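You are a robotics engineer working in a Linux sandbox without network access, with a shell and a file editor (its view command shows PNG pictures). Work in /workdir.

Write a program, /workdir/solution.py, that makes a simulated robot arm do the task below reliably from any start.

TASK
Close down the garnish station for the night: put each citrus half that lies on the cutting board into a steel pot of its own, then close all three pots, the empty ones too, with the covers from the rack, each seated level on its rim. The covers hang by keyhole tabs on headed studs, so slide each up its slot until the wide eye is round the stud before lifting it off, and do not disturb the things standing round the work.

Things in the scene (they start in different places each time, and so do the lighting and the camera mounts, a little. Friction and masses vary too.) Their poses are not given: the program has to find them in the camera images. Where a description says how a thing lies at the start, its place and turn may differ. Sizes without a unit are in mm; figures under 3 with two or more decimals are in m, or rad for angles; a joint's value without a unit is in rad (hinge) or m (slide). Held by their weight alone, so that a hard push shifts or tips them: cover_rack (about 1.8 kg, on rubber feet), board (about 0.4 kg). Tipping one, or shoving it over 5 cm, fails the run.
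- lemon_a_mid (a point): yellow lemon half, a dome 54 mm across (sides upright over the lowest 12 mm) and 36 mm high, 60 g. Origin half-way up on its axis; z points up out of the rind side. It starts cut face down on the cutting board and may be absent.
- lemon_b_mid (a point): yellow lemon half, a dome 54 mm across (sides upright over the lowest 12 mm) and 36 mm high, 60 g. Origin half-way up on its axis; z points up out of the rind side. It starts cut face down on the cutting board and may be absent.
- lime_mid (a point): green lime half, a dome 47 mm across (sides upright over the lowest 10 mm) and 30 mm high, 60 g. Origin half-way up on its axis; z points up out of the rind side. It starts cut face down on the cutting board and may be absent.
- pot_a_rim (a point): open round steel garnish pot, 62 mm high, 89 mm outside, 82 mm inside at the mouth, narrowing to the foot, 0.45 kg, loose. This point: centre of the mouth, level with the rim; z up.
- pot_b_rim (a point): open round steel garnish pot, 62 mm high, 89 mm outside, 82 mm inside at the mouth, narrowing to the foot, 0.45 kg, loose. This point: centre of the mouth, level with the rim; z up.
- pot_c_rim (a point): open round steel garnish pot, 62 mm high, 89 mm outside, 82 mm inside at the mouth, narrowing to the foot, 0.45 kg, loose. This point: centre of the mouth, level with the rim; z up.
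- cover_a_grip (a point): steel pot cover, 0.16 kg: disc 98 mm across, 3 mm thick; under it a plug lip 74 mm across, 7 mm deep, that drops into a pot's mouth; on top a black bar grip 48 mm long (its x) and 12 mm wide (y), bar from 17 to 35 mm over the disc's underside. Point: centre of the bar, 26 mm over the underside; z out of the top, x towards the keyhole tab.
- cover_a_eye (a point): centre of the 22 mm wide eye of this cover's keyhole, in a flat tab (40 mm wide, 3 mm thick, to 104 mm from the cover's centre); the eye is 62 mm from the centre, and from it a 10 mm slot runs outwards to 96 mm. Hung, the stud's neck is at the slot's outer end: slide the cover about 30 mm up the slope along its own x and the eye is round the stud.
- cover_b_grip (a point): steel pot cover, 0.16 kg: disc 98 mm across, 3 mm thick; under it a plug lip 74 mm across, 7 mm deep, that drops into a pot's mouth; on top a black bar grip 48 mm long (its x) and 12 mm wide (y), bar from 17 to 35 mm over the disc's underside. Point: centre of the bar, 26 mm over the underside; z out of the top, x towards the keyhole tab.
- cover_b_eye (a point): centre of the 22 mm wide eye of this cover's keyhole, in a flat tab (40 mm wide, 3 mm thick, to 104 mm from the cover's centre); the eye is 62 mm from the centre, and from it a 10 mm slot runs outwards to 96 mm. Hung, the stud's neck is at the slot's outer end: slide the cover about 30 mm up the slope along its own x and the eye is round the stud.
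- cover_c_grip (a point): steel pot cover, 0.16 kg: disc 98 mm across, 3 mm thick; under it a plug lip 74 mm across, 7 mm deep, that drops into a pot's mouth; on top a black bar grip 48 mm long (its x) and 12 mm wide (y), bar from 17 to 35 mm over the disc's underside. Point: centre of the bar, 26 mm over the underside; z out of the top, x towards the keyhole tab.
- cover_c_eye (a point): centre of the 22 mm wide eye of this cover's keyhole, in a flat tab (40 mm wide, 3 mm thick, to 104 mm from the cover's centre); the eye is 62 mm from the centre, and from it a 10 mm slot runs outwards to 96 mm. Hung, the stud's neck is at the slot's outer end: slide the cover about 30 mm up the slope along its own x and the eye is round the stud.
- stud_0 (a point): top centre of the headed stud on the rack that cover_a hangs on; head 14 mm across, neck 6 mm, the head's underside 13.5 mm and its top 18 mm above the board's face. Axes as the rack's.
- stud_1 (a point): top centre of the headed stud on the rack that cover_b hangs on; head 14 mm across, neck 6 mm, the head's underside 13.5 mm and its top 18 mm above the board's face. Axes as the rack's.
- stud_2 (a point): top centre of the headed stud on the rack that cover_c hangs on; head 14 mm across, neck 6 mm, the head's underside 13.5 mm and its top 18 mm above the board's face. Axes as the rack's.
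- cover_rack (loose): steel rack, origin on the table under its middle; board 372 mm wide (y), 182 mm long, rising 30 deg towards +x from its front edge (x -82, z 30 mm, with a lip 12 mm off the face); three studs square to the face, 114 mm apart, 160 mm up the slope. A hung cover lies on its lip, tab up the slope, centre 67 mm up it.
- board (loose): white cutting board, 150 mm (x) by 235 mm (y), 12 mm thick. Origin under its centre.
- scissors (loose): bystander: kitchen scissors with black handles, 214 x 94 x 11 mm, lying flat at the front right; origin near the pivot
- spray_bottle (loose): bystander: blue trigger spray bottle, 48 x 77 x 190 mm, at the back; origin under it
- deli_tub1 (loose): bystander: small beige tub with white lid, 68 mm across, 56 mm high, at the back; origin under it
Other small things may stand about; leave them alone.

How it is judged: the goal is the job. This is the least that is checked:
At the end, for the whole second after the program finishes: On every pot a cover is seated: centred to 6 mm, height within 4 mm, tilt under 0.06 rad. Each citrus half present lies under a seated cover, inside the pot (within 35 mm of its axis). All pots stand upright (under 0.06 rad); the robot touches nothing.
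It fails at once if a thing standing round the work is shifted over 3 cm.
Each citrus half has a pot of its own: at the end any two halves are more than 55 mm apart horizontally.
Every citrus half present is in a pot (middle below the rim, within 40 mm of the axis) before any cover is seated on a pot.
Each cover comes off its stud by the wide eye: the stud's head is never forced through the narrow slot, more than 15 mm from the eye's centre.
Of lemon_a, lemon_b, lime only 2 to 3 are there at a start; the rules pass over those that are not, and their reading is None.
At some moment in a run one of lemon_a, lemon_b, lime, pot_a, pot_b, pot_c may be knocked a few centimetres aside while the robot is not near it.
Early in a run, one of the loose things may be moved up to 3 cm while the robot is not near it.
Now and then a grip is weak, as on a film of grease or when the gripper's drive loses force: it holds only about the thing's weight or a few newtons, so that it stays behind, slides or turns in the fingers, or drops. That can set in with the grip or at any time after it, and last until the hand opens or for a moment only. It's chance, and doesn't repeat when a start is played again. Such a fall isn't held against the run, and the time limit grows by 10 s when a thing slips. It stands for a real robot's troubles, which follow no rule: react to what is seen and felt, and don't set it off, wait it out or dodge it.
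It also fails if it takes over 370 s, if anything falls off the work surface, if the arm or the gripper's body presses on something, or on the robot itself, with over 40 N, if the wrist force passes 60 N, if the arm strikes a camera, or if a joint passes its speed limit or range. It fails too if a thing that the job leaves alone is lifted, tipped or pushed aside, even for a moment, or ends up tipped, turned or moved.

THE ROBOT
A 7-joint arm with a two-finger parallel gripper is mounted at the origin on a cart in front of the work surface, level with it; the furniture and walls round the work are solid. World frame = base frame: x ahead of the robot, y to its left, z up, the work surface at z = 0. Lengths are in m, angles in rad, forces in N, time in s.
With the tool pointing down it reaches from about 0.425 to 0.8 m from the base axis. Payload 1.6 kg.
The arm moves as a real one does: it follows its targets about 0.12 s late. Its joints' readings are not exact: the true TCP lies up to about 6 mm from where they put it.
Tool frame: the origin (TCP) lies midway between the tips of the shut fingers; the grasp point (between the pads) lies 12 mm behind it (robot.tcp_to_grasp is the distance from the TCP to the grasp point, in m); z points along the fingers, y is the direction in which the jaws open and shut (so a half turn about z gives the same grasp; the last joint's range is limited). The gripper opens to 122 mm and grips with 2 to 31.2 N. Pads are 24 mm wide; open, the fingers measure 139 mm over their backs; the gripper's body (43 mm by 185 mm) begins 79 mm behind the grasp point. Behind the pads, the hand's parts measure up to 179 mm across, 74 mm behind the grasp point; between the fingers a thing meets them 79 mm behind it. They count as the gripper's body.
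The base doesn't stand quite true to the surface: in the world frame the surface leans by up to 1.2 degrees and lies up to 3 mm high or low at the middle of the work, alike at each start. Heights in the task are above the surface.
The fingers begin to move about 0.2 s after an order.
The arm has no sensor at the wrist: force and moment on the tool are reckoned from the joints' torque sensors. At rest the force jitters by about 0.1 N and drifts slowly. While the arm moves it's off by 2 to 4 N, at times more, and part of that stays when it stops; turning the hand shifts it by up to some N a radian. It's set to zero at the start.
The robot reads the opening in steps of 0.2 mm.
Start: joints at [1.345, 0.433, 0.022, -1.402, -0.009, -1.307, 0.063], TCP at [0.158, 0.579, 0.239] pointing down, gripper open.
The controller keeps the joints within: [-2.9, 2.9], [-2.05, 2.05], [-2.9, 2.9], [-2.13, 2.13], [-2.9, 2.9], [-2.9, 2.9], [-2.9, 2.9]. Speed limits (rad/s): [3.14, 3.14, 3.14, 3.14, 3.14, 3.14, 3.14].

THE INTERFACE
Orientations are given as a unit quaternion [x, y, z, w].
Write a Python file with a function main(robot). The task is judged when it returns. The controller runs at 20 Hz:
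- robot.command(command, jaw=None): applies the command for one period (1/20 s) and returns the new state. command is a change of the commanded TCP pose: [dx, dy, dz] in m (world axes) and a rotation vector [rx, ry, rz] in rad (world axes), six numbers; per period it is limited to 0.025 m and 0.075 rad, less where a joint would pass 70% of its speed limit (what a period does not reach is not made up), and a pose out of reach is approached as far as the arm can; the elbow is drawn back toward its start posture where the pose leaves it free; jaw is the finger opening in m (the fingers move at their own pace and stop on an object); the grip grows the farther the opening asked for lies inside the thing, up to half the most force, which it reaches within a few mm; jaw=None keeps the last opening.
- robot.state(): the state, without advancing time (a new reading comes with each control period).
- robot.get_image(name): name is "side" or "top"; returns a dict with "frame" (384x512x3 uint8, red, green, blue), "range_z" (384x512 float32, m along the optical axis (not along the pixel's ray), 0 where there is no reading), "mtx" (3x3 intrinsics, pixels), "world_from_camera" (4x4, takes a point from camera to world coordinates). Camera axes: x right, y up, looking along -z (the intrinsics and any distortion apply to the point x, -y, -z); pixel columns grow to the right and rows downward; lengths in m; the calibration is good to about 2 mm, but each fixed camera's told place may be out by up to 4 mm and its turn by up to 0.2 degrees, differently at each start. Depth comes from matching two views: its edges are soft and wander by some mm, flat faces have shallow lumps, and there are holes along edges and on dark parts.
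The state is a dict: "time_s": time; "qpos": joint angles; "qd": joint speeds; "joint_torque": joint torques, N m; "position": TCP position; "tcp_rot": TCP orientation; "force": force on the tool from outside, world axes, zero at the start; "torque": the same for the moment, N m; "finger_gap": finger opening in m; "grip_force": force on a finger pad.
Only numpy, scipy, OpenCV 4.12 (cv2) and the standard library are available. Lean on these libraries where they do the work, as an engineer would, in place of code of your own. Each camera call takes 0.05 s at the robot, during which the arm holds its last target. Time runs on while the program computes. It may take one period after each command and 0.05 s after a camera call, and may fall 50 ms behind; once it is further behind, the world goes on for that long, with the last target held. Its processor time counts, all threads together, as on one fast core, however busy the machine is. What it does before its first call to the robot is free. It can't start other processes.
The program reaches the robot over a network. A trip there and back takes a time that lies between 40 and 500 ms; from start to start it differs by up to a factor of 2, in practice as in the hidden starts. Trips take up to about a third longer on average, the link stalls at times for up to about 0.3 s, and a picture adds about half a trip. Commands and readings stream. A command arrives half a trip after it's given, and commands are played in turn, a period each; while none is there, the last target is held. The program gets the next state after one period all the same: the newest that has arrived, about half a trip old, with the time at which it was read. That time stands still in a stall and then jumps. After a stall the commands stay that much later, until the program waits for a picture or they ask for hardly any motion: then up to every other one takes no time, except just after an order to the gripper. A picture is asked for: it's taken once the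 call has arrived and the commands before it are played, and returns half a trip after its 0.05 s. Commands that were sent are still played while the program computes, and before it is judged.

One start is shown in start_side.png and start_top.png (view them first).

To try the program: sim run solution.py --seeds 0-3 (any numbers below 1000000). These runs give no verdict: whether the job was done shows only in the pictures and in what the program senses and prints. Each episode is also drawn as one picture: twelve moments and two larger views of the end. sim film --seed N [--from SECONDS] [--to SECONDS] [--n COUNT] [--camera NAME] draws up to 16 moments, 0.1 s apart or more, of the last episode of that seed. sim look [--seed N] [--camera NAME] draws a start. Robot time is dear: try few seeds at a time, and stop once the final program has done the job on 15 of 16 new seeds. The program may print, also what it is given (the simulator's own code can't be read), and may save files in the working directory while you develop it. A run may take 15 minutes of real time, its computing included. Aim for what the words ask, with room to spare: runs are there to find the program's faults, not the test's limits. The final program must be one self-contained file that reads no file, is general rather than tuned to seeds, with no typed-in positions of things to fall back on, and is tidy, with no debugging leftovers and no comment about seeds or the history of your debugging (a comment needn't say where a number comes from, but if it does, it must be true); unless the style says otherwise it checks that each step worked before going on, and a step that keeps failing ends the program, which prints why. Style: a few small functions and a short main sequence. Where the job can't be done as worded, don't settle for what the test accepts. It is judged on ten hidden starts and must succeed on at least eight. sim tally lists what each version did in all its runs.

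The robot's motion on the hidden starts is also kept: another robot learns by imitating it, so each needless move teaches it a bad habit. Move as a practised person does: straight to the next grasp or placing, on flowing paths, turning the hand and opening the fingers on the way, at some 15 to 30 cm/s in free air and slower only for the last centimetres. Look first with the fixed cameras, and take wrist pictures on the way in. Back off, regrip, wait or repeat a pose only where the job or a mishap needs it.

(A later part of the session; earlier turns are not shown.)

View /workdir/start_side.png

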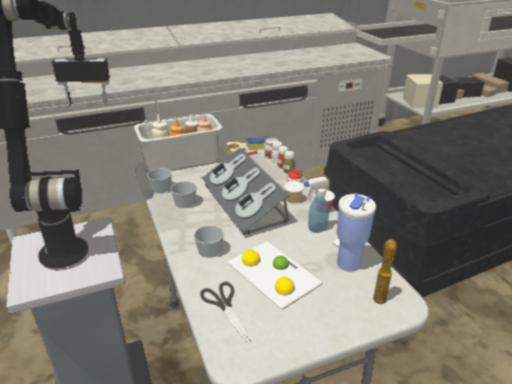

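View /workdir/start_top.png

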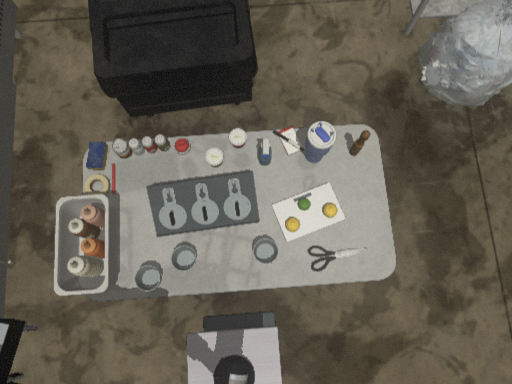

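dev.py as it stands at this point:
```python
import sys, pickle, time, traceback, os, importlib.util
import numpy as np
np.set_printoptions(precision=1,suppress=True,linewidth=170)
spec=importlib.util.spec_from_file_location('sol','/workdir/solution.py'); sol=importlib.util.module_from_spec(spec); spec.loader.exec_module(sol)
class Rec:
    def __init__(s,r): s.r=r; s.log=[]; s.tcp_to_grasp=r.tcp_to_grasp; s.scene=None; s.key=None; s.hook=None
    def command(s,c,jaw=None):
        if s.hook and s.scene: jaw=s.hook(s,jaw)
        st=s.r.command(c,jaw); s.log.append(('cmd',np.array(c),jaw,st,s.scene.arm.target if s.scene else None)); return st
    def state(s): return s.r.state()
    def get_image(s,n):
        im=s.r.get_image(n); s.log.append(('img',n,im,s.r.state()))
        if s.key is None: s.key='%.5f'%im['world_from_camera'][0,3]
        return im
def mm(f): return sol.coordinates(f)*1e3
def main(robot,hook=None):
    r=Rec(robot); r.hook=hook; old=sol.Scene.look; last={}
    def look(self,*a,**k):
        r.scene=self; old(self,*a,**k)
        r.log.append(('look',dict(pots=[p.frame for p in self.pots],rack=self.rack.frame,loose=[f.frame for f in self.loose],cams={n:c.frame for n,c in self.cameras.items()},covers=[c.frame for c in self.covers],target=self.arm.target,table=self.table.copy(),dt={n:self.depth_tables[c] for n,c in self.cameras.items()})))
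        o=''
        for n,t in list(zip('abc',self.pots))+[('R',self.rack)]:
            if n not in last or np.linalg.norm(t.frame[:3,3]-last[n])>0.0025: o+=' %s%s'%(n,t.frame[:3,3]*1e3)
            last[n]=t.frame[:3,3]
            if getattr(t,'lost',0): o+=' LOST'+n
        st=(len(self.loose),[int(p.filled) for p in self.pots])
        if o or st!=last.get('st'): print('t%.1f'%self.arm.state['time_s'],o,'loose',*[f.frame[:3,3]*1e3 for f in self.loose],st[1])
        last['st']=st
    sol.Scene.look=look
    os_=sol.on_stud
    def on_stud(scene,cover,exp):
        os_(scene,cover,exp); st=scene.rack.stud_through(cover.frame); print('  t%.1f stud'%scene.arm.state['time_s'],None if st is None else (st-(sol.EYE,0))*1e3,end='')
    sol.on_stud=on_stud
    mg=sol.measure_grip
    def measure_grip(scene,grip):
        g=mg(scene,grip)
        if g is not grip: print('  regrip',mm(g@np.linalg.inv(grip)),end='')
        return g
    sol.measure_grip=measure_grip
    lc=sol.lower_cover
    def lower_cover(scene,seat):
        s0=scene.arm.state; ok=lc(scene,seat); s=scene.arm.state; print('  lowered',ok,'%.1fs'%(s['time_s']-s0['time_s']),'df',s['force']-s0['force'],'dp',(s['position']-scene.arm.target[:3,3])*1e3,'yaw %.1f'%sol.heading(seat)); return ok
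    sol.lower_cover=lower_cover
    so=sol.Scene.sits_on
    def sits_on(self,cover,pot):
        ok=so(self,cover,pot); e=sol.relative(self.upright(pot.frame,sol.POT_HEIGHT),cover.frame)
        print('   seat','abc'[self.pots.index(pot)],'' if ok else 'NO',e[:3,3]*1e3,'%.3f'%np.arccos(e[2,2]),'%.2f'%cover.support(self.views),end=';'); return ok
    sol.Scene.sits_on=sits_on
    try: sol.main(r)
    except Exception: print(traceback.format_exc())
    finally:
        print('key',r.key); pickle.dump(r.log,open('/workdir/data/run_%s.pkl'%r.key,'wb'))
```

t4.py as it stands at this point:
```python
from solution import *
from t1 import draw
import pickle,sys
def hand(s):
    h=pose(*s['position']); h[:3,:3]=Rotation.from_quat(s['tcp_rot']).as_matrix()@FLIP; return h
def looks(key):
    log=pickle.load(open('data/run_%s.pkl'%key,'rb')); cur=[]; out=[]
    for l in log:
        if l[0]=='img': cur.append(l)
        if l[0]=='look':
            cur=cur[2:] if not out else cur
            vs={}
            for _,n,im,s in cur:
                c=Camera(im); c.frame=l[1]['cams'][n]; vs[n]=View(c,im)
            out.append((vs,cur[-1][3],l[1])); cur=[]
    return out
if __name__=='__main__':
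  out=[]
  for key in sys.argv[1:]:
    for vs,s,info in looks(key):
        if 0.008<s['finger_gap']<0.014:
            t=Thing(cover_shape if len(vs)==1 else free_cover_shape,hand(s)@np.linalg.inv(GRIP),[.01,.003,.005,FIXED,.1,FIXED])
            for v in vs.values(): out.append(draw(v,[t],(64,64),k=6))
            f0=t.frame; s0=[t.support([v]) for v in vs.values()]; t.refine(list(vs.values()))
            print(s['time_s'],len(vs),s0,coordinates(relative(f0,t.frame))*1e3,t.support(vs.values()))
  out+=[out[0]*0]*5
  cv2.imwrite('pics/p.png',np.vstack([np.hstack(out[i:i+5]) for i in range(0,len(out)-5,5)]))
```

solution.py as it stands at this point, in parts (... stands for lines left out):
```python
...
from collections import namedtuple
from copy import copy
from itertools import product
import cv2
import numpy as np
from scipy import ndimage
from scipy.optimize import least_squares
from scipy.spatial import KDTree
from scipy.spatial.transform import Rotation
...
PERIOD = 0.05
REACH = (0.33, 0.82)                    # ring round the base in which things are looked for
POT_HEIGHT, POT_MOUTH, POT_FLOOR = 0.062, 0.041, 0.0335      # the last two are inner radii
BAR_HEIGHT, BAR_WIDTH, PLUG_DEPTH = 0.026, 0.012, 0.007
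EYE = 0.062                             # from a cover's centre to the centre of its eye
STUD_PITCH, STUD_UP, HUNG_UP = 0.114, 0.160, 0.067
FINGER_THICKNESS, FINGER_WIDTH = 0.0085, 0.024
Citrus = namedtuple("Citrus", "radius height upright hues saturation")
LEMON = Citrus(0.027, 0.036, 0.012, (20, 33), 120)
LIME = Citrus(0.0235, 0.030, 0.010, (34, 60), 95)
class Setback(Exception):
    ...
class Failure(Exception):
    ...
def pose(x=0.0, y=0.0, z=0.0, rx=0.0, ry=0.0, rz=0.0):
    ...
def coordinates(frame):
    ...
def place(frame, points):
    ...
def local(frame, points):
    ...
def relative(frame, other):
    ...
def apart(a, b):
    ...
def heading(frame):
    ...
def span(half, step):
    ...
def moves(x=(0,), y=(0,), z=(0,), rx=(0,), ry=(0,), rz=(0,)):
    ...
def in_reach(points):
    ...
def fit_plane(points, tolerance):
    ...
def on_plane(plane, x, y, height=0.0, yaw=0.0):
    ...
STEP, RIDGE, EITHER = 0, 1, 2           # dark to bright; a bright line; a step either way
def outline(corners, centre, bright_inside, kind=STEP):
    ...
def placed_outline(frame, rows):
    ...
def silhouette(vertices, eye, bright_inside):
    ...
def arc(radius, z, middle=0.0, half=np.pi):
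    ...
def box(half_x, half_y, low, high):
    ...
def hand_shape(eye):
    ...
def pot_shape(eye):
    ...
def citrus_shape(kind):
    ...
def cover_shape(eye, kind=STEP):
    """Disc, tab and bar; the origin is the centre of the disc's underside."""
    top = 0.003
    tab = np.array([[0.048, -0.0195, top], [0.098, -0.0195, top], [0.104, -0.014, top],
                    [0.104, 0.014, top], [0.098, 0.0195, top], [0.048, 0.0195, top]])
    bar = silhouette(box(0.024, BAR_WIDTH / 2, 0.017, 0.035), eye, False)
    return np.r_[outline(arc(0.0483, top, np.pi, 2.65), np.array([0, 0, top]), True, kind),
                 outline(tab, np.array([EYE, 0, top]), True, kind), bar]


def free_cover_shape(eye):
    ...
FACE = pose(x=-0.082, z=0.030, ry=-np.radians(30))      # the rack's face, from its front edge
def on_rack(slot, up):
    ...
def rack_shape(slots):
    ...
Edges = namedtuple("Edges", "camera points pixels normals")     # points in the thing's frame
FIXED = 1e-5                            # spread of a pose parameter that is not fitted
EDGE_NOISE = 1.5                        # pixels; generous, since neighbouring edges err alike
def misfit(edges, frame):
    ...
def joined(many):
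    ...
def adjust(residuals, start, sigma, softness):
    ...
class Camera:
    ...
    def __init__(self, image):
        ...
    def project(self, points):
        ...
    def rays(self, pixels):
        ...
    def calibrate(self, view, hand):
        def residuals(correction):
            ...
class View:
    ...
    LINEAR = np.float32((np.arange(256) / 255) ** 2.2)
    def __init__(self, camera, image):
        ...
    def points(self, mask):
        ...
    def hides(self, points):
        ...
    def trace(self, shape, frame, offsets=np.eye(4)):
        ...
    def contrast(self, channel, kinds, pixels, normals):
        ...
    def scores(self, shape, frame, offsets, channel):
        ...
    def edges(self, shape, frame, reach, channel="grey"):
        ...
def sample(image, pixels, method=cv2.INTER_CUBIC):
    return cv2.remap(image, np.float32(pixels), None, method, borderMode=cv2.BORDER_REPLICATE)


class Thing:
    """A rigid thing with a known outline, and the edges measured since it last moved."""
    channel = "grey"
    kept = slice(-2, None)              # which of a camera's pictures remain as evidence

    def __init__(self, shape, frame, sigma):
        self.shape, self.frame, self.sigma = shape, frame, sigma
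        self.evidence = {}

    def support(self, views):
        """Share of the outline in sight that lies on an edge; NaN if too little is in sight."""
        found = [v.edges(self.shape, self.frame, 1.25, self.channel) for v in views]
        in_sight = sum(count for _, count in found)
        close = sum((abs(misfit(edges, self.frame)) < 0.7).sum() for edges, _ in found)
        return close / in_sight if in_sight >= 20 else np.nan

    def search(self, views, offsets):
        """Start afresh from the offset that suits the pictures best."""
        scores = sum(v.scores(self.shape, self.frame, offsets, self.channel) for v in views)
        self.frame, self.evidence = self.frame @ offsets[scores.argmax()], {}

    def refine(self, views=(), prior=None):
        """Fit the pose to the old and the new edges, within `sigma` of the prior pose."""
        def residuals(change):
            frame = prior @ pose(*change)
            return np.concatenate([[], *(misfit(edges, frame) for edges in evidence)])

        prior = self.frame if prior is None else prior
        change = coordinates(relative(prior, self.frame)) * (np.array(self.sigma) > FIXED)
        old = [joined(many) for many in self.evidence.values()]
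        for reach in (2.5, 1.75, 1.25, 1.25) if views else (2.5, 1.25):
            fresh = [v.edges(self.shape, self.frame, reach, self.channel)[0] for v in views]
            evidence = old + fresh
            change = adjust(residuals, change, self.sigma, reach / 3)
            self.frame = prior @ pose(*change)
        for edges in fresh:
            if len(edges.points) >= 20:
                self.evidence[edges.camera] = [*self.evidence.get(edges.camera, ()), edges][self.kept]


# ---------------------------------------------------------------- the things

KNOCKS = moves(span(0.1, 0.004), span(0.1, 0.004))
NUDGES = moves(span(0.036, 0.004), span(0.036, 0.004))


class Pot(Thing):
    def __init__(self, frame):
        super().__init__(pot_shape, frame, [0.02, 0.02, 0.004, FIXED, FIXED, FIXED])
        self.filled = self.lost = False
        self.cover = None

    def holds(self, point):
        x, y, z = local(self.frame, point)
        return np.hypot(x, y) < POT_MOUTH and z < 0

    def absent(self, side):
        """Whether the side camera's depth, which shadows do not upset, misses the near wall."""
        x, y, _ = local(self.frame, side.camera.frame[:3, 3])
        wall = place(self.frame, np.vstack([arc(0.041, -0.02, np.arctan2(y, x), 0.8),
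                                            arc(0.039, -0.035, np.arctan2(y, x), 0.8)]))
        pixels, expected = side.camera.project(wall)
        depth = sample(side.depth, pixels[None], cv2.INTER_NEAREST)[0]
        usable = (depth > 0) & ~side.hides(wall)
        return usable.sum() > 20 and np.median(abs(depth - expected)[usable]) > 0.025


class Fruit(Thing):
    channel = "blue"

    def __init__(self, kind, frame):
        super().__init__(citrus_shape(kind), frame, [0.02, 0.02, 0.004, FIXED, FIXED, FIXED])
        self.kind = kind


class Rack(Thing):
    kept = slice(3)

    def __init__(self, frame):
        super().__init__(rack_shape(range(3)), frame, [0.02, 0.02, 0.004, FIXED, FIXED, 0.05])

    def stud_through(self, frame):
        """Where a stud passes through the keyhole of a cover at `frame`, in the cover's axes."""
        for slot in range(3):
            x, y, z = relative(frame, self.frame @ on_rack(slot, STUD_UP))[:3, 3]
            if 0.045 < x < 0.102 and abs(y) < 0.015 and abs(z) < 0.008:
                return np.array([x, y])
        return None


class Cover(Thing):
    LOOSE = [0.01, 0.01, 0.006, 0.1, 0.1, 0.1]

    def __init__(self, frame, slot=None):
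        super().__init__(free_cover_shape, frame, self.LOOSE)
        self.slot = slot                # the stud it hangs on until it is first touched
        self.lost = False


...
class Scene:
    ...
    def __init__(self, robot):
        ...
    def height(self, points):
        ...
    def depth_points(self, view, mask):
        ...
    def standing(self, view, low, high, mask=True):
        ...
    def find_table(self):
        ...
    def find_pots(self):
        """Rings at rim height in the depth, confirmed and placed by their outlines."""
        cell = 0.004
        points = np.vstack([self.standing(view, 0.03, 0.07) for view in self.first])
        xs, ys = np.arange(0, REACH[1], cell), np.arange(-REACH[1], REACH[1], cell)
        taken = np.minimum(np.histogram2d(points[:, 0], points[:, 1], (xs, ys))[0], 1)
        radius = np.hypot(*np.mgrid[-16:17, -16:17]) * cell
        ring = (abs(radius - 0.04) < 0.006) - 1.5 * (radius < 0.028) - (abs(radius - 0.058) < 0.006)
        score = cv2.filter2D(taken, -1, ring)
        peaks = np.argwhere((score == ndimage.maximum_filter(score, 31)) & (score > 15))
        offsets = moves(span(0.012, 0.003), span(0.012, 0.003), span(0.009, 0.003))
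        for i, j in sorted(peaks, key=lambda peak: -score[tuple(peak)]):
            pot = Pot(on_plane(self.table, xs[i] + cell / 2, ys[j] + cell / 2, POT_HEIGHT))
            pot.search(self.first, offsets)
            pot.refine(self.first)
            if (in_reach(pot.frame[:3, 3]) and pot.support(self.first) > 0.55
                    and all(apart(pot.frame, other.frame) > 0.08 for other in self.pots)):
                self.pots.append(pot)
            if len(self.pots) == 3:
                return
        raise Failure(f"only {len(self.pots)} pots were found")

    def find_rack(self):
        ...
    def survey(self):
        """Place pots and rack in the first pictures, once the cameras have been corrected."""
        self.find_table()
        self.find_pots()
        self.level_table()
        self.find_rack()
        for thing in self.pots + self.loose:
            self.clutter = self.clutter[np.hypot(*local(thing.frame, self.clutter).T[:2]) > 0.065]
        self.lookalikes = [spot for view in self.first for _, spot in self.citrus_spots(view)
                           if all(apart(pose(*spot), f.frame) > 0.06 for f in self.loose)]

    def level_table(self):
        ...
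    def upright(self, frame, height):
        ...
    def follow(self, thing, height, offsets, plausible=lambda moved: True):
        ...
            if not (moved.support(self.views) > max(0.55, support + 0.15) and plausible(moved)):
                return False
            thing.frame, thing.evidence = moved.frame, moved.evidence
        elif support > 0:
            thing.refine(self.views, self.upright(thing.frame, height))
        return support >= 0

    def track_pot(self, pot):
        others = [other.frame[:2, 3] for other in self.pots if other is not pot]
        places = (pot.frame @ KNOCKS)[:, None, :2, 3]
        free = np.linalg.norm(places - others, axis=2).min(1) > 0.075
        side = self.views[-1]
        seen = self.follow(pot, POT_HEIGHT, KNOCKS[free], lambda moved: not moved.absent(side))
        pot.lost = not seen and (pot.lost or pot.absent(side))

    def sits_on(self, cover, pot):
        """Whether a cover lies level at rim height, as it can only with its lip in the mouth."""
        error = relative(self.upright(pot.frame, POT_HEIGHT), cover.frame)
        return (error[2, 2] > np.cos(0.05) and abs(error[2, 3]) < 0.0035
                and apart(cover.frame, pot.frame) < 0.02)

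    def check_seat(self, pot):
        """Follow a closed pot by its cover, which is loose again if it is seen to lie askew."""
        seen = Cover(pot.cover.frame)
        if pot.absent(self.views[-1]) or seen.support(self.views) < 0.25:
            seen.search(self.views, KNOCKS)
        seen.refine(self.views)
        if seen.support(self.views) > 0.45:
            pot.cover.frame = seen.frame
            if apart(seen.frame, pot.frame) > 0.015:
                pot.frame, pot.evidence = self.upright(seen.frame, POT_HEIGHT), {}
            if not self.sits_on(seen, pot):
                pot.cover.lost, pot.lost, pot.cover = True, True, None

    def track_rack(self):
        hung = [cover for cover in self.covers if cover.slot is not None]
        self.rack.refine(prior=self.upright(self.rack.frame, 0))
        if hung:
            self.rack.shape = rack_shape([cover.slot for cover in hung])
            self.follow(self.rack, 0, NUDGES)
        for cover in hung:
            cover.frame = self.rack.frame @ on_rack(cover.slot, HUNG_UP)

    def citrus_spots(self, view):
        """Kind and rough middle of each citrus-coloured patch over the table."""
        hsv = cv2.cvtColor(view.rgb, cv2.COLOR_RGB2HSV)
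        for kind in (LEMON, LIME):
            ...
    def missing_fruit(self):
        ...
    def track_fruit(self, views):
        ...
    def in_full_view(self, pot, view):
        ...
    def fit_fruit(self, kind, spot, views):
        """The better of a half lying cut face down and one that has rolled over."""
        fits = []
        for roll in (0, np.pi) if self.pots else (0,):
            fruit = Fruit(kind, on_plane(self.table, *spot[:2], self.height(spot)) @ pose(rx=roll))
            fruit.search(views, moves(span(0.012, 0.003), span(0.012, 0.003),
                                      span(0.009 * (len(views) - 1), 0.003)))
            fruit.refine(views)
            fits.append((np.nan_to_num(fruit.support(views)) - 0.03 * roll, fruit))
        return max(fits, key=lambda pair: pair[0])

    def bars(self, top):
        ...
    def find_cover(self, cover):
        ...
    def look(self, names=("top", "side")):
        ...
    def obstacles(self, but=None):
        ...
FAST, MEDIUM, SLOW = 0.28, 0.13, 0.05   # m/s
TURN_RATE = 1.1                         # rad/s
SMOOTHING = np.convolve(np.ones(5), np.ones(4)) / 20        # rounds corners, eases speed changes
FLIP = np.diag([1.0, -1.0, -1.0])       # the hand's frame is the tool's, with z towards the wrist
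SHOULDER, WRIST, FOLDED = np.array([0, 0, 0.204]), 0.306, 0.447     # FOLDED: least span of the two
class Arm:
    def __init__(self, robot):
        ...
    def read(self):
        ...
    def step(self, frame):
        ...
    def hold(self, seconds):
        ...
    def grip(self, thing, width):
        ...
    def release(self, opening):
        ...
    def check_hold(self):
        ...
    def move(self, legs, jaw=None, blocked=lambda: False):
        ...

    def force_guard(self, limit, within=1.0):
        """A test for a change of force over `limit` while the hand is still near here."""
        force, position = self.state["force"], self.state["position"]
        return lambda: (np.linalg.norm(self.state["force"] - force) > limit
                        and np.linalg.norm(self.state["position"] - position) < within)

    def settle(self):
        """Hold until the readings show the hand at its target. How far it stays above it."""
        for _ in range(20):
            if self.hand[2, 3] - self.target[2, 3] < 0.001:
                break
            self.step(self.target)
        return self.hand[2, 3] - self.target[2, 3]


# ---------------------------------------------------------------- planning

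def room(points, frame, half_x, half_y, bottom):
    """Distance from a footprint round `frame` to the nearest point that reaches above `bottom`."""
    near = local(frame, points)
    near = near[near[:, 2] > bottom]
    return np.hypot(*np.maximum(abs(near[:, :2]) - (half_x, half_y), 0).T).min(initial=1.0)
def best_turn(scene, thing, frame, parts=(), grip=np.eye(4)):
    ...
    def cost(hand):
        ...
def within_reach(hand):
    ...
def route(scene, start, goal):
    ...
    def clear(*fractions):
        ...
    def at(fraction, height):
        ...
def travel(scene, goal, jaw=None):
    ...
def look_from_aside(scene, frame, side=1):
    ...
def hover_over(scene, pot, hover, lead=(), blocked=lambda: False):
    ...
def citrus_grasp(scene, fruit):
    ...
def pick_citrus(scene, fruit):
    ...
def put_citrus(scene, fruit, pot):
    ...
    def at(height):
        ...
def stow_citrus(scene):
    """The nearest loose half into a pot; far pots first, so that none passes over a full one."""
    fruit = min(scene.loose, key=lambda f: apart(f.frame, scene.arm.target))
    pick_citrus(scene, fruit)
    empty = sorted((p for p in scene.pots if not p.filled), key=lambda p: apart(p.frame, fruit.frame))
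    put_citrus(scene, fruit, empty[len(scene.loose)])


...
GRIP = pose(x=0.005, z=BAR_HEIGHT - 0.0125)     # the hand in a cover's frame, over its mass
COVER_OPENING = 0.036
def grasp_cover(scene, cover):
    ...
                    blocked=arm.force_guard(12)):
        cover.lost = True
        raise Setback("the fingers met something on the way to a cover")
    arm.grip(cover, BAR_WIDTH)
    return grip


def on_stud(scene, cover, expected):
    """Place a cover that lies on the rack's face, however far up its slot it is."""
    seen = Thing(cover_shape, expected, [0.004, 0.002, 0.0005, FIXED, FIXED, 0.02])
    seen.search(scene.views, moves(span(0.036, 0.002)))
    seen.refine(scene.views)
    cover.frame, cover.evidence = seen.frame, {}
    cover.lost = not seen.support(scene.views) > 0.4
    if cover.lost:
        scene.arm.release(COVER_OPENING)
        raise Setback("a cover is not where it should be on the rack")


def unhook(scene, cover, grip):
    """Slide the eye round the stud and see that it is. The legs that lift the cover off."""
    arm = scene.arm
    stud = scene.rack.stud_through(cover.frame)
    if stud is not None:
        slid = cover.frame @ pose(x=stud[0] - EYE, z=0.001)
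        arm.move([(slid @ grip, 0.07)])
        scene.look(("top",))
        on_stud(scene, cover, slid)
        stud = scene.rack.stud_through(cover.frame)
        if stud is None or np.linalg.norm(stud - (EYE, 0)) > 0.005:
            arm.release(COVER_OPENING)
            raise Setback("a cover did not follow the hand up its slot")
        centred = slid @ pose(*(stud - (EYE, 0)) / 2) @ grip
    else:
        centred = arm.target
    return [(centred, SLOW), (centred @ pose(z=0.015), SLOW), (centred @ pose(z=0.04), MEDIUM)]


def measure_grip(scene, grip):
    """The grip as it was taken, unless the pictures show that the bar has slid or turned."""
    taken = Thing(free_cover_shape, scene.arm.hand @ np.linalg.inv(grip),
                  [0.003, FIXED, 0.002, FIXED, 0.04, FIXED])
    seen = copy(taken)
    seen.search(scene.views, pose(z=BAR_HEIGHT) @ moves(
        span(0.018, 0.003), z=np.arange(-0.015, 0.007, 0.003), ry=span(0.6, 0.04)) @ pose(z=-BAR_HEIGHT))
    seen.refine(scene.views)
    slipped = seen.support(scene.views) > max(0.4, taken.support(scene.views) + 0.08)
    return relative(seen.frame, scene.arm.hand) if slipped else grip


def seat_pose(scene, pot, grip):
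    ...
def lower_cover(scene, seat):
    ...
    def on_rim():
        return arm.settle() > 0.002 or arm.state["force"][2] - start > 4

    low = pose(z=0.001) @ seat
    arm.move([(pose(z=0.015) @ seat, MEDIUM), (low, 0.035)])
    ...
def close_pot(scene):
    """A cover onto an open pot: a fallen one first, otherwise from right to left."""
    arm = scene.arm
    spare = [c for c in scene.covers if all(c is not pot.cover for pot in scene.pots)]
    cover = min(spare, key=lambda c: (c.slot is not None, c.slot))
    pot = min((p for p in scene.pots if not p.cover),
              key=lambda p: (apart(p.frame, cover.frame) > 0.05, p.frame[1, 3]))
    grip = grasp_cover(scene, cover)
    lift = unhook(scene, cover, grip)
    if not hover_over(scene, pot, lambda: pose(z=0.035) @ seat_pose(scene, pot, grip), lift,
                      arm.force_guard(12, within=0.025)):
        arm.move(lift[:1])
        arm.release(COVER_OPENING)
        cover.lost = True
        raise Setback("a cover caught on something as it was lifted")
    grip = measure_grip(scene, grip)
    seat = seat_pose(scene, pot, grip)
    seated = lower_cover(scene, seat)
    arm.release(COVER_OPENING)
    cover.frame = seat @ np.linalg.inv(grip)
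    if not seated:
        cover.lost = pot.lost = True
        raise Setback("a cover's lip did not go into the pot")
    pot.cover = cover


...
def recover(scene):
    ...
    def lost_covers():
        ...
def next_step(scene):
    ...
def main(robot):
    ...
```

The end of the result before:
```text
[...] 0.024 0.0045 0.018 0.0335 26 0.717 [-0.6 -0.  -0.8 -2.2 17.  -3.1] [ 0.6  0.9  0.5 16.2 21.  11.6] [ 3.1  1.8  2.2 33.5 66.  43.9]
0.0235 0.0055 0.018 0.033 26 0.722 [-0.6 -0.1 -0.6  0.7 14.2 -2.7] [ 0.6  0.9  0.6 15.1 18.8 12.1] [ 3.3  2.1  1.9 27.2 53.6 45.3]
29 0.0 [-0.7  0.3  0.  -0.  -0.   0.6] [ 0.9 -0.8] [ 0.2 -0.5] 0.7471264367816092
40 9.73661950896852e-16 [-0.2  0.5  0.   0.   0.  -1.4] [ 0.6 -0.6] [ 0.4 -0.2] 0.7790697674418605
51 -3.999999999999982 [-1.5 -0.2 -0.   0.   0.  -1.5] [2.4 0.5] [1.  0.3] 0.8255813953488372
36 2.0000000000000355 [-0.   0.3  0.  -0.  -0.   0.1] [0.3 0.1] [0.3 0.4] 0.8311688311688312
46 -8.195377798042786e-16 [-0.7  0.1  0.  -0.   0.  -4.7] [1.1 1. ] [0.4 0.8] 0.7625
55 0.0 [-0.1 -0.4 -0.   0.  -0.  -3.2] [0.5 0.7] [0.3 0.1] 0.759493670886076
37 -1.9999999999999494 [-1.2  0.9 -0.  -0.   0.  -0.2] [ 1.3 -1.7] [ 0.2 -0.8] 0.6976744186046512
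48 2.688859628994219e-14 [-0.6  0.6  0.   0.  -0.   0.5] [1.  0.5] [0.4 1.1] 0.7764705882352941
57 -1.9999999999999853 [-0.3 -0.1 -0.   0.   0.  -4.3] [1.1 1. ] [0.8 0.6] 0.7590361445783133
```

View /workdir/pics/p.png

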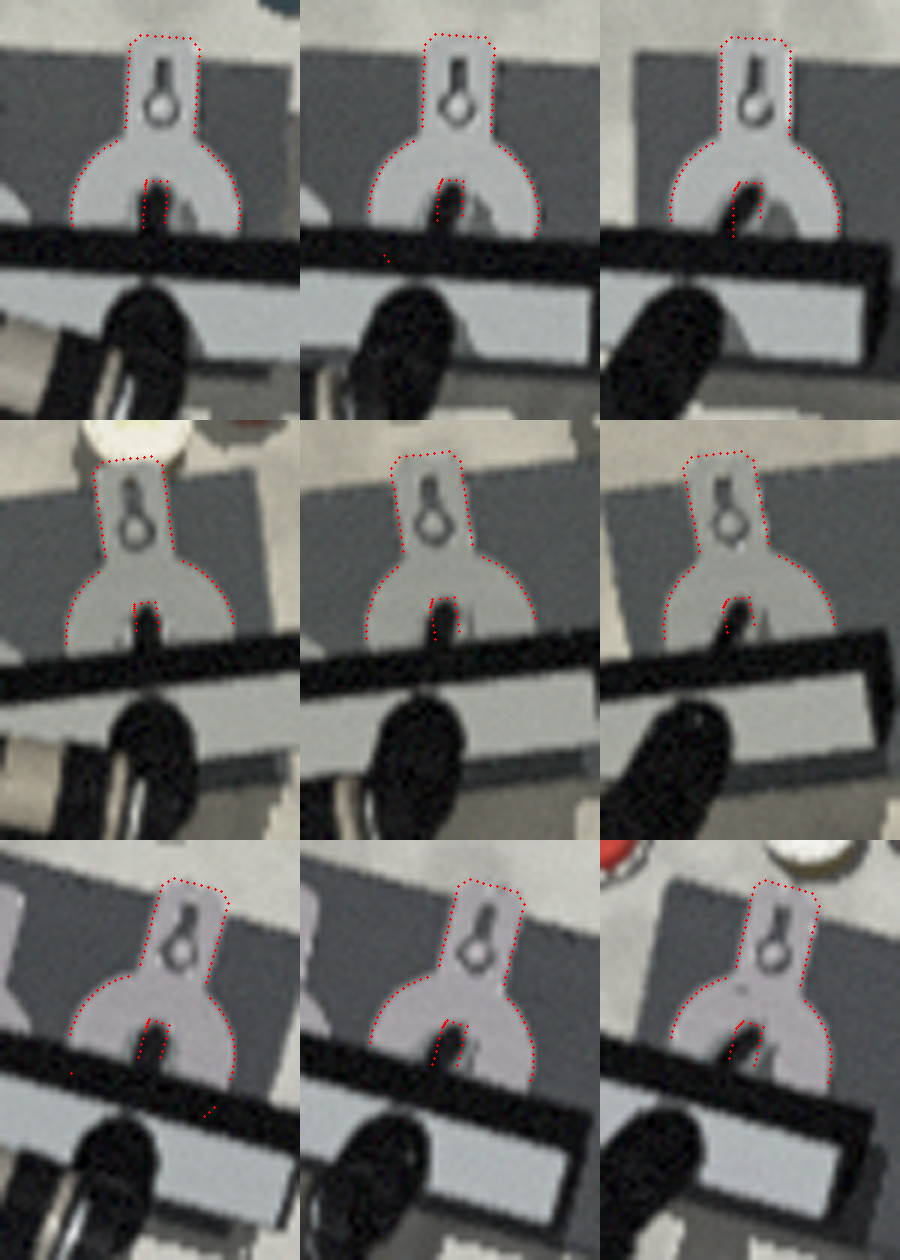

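```bash
cd /workdir; python3 - <<'E'
s=open('solution.py').read()
def rep(a,b,n=1):
    global s
    assert s.count(a)>=1,a
    s=s.replace(a,b)
def cut(a,b,new):
    global s
    i=s.index(a); j=s.index(b,i); s=s[:i]+new+s[j:]
rep("box(0.024, BAR_WIDTH / 2, 0.017, 0.035)","box(0.024, 0.0055, 0.018, 0.034)")
rep("KNOCKS = moves(span(0.1, 0.004), span(0.1, 0.004))","KNOCKS = moves(span(0.14, 0.004), span(0.14, 0.004))")
rep("NUDGES = moves(span(0.036, 0.004), span(0.036, 0.004))","NUDGES = moves(span(0.036, 0.004), span(0.036, 0.004), rz=span(0.1, 0.05))\nNEARBY = moves(span(0.012, 0.003), span(0.012, 0.003), span(0.009, 0.003))")
rep("        offsets = moves(span(0.012, 0.003), span(0.012, 0.003), span(0.009, 0.003))\n","")
rep("pot.search(self.first, offsets)","pot.search(self.first, NEARBY)")
rep("""            fruit.search(views, moves(span(0.012, 0.003), span(0.012, 0.003),
                                      span(0.009 * (len(views) - 1), 0.003)))""","""            fruit.search(views, NEARBY if len(views) == 2 else NEARBY[NEARBY[:, 2, 3] == 0])""")
rep("""        self.find_rack()
        for thing""","""        self.find_rack()
        for fruit in self.loose:
            fruit.search(self.first, NEARBY)
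            fruit.refine(self.first)
        for thing""")
rep("""        self.shape, self.frame, self.sigma = shape, frame, sigma
        self.evidence = {}
""","""        self.shape, self.frame, self.sigma = shape, frame, sigma
        self.evidence = {}
        self.lost = False
""")
rep("self.filled = self.lost = False","self.filled = False")
rep("""    LOOSE = [0.01, 0.01, 0.006, 0.1, 0.1, 0.1]

""","")
rep("self.LOOSE","[0.01, 0.01, 0.006, 0.1, 0.1, 0.1]")
rep("""first touched
        self.lost = False
""","first touched\n")
cut("    def track_pot","    def track_rack",'''    def track_pot(self, pot):
        side = self.views[-1]
        gone = pot.lost or pot.absent(side)

        def plausible(moved):
            return not moved.absent(side) and (gone or apart(moved.frame, pot.frame) < 0.02
                                               or moved.support(self.views) > 0.7)

        others = [other.frame[:2, 3] for other in self.pots if other is not pot]
        free = KDTree(others).query((pot.frame @ KNOCKS)[:, :2, 3])[0] > 0.075
        pot.lost = not self.follow(pot, POT_HEIGHT, KNOCKS[free], plausible) and gone

    def sits_on(self, cover, pot):
        """Whether a cover's edge is at rim height all round, as it is only with its lip inside."""
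        edge = self.height(place(cover.frame, arc(0.044, 0))) - POT_HEIGHT
        return apart(cover.frame, pot.frame) < 0.02 and -0.008 < edge.min() and edge.max() < 0.004

    def check_seat(self, pot):
        """Follow a closed pot by its cover, which is loose again if it is seen to lie askew."""
        seen = Cover(self.upright(pot.cover.frame, POT_HEIGHT))
        gone = pot.absent(self.views[-1]) or seen.support(self.views) < 0.2
        if gone:
            others = [other.frame[:2, 3] for other in self.covers if other is not pot.cover]
            free = KDTree(others).query((seen.frame @ KNOCKS)[:, :2, 3])[0] > 0.075
            seen.search(self.views, KNOCKS[free])
        seen.refine(self.views)
        if seen.support(self.views) > 0.45:
            pot.cover.frame = seen.frame
            if apart(seen.frame, pot.frame) > 0.015:
                pot.frame, pot.evidence = self.upright(seen.frame, POT_HEIGHT), {}
            gone = not self.sits_on(seen, pot)
        if gone:
            pot.cover.lost, pot.lost, pot.cover = True, True, None

''')
cut("    def settle(self):","\n\n# ------",'''    def settle(self):
        """Hold until the delayed readings show that the hand has come down as far as it will."""
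        for _ in range(20):
            before = self.state
            self.step(self.target)
            fresh = self.state["time_s"] > before["time_s"]
            gap = self.hand[2, 3] - self.target[2, 3]
            still = abs(self.state["position"][2] - before["position"][2]) < 0.0002
            if gap < 0.001 or (fresh and still and gap < 0.01):
                return
''')
cut("def on_stud(","def measure_grip",'''def on_stud(scene, cover, expected):
    """Place a cover that lies on the rack's face, however far up its slot it is."""
    face = scene.rack.frame @ FACE
    x, y, _, _, _, yaw = coordinates(relative(face, expected))
    seen = Thing(cover_shape, face @ pose(x, y, PLUG_DEPTH + 0.0005, rz=yaw),
                 [0.01, 0.003, 0.0005, FIXED, FIXED, 0.02])
    seen.search(scene.views, moves(span(0.036, 0.002)))
    seen.refine(scene.views)
    cover.frame, cover.evidence = seen.frame, {}
    cover.lost = not seen.support(scene.views) > 0.4
    if cover.lost:
        scene.arm.release(COVER_OPENING)
        raise Setback("a cover is not where it should be on the rack")


def unhook(scene, cover, grip):
    """Slide the eye round the stud and see that it is. The grip and hand pose to lift off with."""
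    arm = scene.arm
    slid = cover.frame @ pose(*scene.rack.stud_through(cover.frame) - (EYE, 0), 0.001)
    arm.move([(slid @ grip, 0.07)])
    scene.look(("top",))
    on_stud(scene, cover, slid)
    stud = scene.rack.stud_through(cover.frame)
    if stud is None or np.linalg.norm(stud - (EYE, 0)) > 0.007:
        arm.release(COVER_OPENING)
        raise Setback("a cover did not follow the hand up its slot")
    short, aside = stud - (EYE, 0)
    if abs(short) < 0.003:
        return grip, slid @ pose(short / 2, aside / 2) @ grip
    return pose(x=short) @ grip, slid @ pose(short, aside / 2) @ grip


''')
cut("    slipped = seen.support","    return relative(seen","    slipped = seen.support(scene.views) > max(0.4, taken.support(scene.views) + 0.1)\n")
rep("""        return arm.settle() > 0.002 or arm.state["force"][2] - start > 4

    low = pose(z=0.001) @ seat""","""        arm.settle()
        return arm.hand[2, 3] - arm.target[2, 3] > 0.0025 or arm.state["force"][2] - start > 3.5

    low = pose(z=0.002) @ seat""")
rep("""    lift = unhook(scene, cover, grip)
""","""    start = arm.target
    if scene.rack.stud_through(cover.frame) is not None:
        grip, start = unhook(scene, cover, grip)
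    lift = [(start, SLOW), (start @ pose(z=0.015), SLOW), (start @ pose(z=0.04), MEDIUM)]
""")
rep("empty[len(scene.loose)]","empty[:len(scene.loose) + 1][-1]")
open('solution.py','w').write(s)
d=open('dev.py').read()
d=d.replace("s.log.append(('img',n,im,s.r.state()))","s.log.append(('img',n,dict(im,range_z=(im['range_z']*5000).clip(0,65535).astype('u2')),s.r.state()))").replace("pickle.dump(r.log,open('/workdir/data/run_%s.pkl'%r.key,'wb'))","""
        n=0
        for i,l in enumerate(r.log):
            n+=l[0]=='img'
            if n>62: break
        pickle.dump(r.log[:i+1],open('/workdir/data/run_%s.pkl'%r.key,'wb'))""")
d=d.replace("""        print('   seat',""","""        if e[:2,3]@e[:2,3]<.001 and (not ok or e[2,3]+.044*np.arccos(e[2,2])>0.002): print('   seat',""")
open('dev.py','w').write(d)
t=open('t4.py').read()
t=t.replace("c=Camera(im);","im=dict(im,range_z=im['range_z']/np.float32(5000)) if im['range_z'].dtype=='u2' else im; c=Camera(im);")
open('t4.py','w').write(t)
E
cat > dev_drop.py <<'E'
import sys; sys.path.insert(0,'/workdir')
import dev, numpy as np
sol=dev.sol
def main(robot):
    st=dict(n=0,held=None,count=0,open=0,rng=None)
    def hook(r,jaw):
        if st['rng'] is None:
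            st['rng']=np.random.default_rng(int(float(r.key)*1e5)); g=st['rng']
            st['plan']={'Fruit':[g.integers(15,60),None,None],'Cover':[g.integers(38,62),None,g.integers(45,70)]}
        h=r.scene.arm.holding
        if h is not st['held']:
            st['held']=h; st['count']=0
            if h is not None:
                p=st['plan'][type(h).__name__]; st['at']=p.pop(0) if p else None
        st['count']+=1
        if h is not None and st['at']==st['count']:
            st['open']=6; print('  FORCED DROP t%.1f'%r.scene.arm.state['time_s'],r.scene.arm.target[:3,3]*1e3)
        if st['open']:
            st['open']-=1; return r.scene.arm.held_width+0.006
        return jaw
    fc=sol.Scene.find_cover
    def find_cover(self,c):
        fc(self,c); print('  find',not c.lost,dev.mm(c.frame),'%.2f'%c.support(self.views))
    sol.Scene.find_cover=find_cover
    dev.main(robot,hook)
E
cat > dev_off.py <<'E'
import sys; sys.path.insert(0,'/workdir')
import dev, numpy as np
sol=dev.sol
def main(robot):
    lc=sol.lower_cover; offs=[(0.006,0),(0,-0.007),(-0.008,0.005)]
    def lower(scene,seat):
        o=offs.pop(0) if offs else (0,0); print('  OFFSET',o,'t%.1f'%scene.arm.state['time_s'])
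        return lc(scene,sol.pose(*o)@seat)
    sol.lower_cover=lower
    dev.main(robot)
E
(sim run dev_drop.py --seeds 4-6; sim run dev_off.py --seeds 7) | grep -v "loose.*\[[01], [01], [01]\]$"
```

```text
seed 4: ran (91.31 s, 6.44 s of it while the program computed)
  peaks (forces smoothed over 0.04 s; joint_speed as a share of its limit): {'wrist_N': 13.9, 'joint_speed': 0.43}
  printed:
      FORCED DROP t8.6 [ 588.3 -207.9   71.1]
    Setback: the thing slipped from the fingers.
      t35.7 stud [ 0.1 -1.4]  FORCED DROP t37.3 [ 452.5 -178.   118.2]
    Setback: the thing slipped from the fingers.
      find True [ 436.3 -187.1   61.4  -21.3   15.3   61.2] 0.61
      lowered True 1.3s df [1.5 1.  1.4] dp [-0.  -0.   0.9] yaw 0.1
      t56.0 stud [ 1.1 -0.5]  FORCED DROP t57.5 [508.2  44.5 164.7]
    Setback: the thing slipped from the fingers.
      find True [ 519.5   43.5   51.4  104.   238.9 1505.9] 0.79
      find True [ 439.2 -186.8   61.4   -8.2   25.1   81.6] 0.62
    Gave up: a pot can no longer be found.
    key 0.32981
seed 5: ran (189.74 s, 18.43 s of it while the program computed)
  peaks (forces smoothed over 0.04 s; joint_speed as a share of its limit): {'wrist_N': 23.5, 'joint_speed': 0.49}
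  printed:
      FORCED DROP t8.2 [ 522.1 -105.8  102.9]
    Setback: the thing slipped from the fingers.
      t34.0 stud [ 1.5 -2.7]  FORCED DROP t34.7 [641.7 -23.7 119.6]
    Setback: the thing slipped from the fingers.
      find True [ 614.3  -22.    58.4   19.8 -569.1   16.7] 0.84
      lowered True 1.3s df [-0.4  0.3  0.5] dp [-0.5 -0.8  0.9] yaw -0.0
      t50.9 stud [1.  0.9]  FORCED DROP t52.8 [497.8  41.6 127.4]
    Setback: the thing slipped from the fingers.
      find True [ 417.3 -168.1   61.    -6.    89.6  -13.2] 0.68
       seat a  [-1.  -0.1 -1.3] 0.076 0.68;  find False [ 652.5   90.2   79.7    5.3 -509.4   19.9] 0.07
      find False [ 417.7 -167.8   62.2   36.3   22.1   -8.6] 0.72
      find False [ 652.5   90.2   79.7    5.3 -509.4   19.9] 0.05
    Setback: a cover cannot be found.
      find True [ 417.3 -168.    60.8  -11.8   91.4  -12.3] 0.67
      find True [ 502.9  410.7  134.6 -355.5  277.9 1106.7] 0.57
      lowered True 1.2s df [-1.  -0.3 -0.6] dp [0.5 1.  0.8] yaw -0.0
    Setback: the fingers met something on the way to a cover.
      find True [  482.4    38.2    59.3   -31.7    10.8 -1195.6] 0.77
      find True [ 420.9 -167.2   62.2    0.4  -71.7    4. ] 0.64
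      lowered True 1.2s df [-2.  -1.  -1.2] dp [0.1 0.3 0.5] yaw -1.2
      find True [  481.3    38.6    58.6   -34.7    50.8 -1199.2] 0.72
      find True [ 418.7 -166.5   60.8    5.1   83.   -16.1] 0.69
      lowered True 1.3s df [0.5 0.5 0.4] dp [ 0.1 -0.4  0.5] yaw -1.2
      find True [ 418.7 -166.6   61.     5.4   83.8  -15.9] 0.67
       seat a  [ 0.3  1.1 -0.5] 0.070 0.67;  find False [ 419.  -166.3   61.1   14.    61.6  -22.6] 0.67
      find True [  490.6   426.8   130.3  -731.6   312.3 -2184.2] 0.42
    Setback: the thing slipped from the fingers.
      find True [  483.2    39.5    60.3     3.3   -18.4 -1221.7] 0.74
      find True [ 418.8 -166.5   60.8    4.9   82.6  -16.4] 0.69
      lowered True 1.2s df [0.7 0.  0.8] dp [0.1 0.2 0.9] yaw -1.2
      find True [  481.4    40.     59.4   -35.5    17.6 -1214.2] 0.72
      find True [ 420.1 -166.3   61.6   10.5    4.2  -11.8] 0.67
      lowered True 1.2s df [ 0.9 -0.  -1.5] dp [1.  0.1 0.9] yaw -1.2
      lowered True 1.1s df [-2.  -0.6  1.3] dp [-0.  -0.   0.7] yaw -0.0
      find True [  484.5    40.6    60.6    39.2   -23.5 -1221.1] 0.73
       seat b  [3.5 1.2 0.5] 0.057 0.73;  find True [ 418.3 -166.8   61.5    3.8    5.4  -13.8] 0.68
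      lowered True 1.2s df [-0.6  1.6  0.5] dp [-0.3 -0.4  0.5] yaw -0.0
      find True [  484.3    40.4    60.3    23.7   -15.4 -1217.6] 0.72
      find True [ 415.9 -166.8   60.9   -3.8   88.3  -18.7] 0.67
      lowered True 1.2s df [-1.2 -0.6  0.7] dp [-0.1 -0.1  0.5] yaw -1.2
    Gave up: a pot can no longer be found.
    key 0.30412
seed 6: ran (118.48 s, 8.62 s of it while the program computed)
  peaks (forces smoothed over 0.04 s; joint_speed as a share of its limit): {'wrist_N': 4.96, 'joint_speed': 0.47}
  printed:
      FORCED DROP t9.7 [505.  185.2 119.3]
    Setback: the thing slipped from the fingers.
    Setback: a citrus half cannot be found.
    Setback: a citrus half cannot be found.
      t63.1 stud [ 1.4 -0.7]  FORCED DROP t64.5 [558.  -98.1 179.7]
    Setback: the thing slipped from the fingers.
      find False [ 636.  -132.8   80.1  -15.7 -503.9  -51.9] 0.05
      find False [ 636.  -132.8   80.1  -15.7 -503.9  -51.9] 0.05
    Setback: a cover cannot be found.
      find False [ 636.  -132.8   80.1  -15.7 -503.9  -51.9] 0.05
      find True [  535.8   -89.2    50.9   -41.1   226.5 -1430.4] 0.82
      lowered True 1.2s df [ 0.6 -1.   0.1] dp [-0.2 -0.8  0.4] yaw -1.3
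      t90.4 stud [ 1.5 -1. ]  FORCED DROP t91.6 [563.9  35.  169.5]
    Setback: the thing slipped from the fingers.
      find False [  468.5   -43.5    61.2   -16.6    19.8 -1314.4] 0.63
      find False [ 641.7  -18.7   79.8  -15.3 -503.9  -51.2] 0.10
      find False [  468.5   -43.5    61.2   -16.6    19.8 -1314.4] 0.52
      find False [ 641.7  -18.7   79.8  -15.3 -503.9  -51.2] 0.09
    Setback: a cover cannot be found.
      find False [  468.5   -43.5    61.2   -16.6    19.8 -1314.4] 0.65
      find False [ 641.7  -18.7   79.8  -15.3 -503.9  -51.2] 0.07
      find False [  468.5   -43.5    61.2   -16.6    19.8 -1314.4] 0.62
      find False [ 641.7  -18.7   79.8  -15.3 -503.9  -51.2] 0.06
    Setback: a cover cannot be found.
      find False [  468.5   -43.5    61.2   -16.6    19.8 -1314.4] 0.60
      find False [ 641.7  -18.7   79.8  -15.3 -503.9  -51.2] 0.10
      find False [  468.5   -43.5    61.2   -16.6    19.8 -1314.4] 0.63
      find False [ 641.7  -18.7   79.8  -15.3 -503.9  -51.2] 0.08
    Setback: a cover cannot be found.
      find False [  468.5   -43.5    61.2   -16.6    19.8 -1314.4] 0.68
      find False [ 641.7  -18.7   79.8  -15.3 -503.9  -51.2] 0.08
      find False [  468.5   -43.5    61.2   -16.6    19.8 -1314.4] 0.63
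      find False [ 641.7  -18.7   79.8  -15.3 -503.9  -51.2] 0.08
    Setback: a cover cannot be found.
    Gave up: again and again, a cover cannot be found.
    key 0.31277
seed 4 drawn, picture: /workdir/pics/film_26_4.png
seed 5 drawn, picture: /workdir/pics/film_26_5.png
seed 6 drawn, picture: /workdir/pics/film_26_6.png
3 run
seed 7: ran (136.8 s, 14.14 s of it while the program computed)
  peaks (forces smoothed over 0.04 s; joint_speed as a share of its limit): {'wrist_N': 15.58, 'joint_speed': 0.5}
  printed:
      t33.8 stud [30.9 -1. ]Setback: a cover did not follow the hand up its slot.
      t35.8 stud [31.1 -1. ]  t38.2 stud [ 0.3 -1.4]  OFFSET (0.006, 0) t41.2
      lowered False 4.6s df [-1.6 -0.   5.8] dp [ 0.1 -0.3  0.5] yaw -0.1
    Setback: a cover's lip did not go into the pot.
      OFFSET (0, -0.007) t57.0
      lowered False 4.5s df [-0.5 -1.4  6.9] dp [ 0.7 -3.2  1.2] yaw -0.9
    Setback: a cover's lip did not go into the pot.
      OFFSET (-0.008, 0.005) t77.8
      lowered False 4.7s df [ 2.9 -0.8  6.2] dp [ 0.5 -0.5  0.5] yaw -0.1
    Setback: a cover's lip did not go into the pot.
      OFFSET (0, 0) t96.5
      lowered True 1.1s df [ 1.9 -0.1  0.4] dp [-0.  -0.2  0.8] yaw -0.9
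      OFFSET (0, 0) t107.8
      lowered False 4.7s df [-0.6 -0.1 12.8] dp [1.8 2.2 1.4] yaw -0.1
    Setback: a cover's lip did not go into the pot.
    Gave up: a pot can no longer be found.
    key 0.32983
seed 7 drawn, picture: /workdir/pics/film_27_7.png
1 run
```

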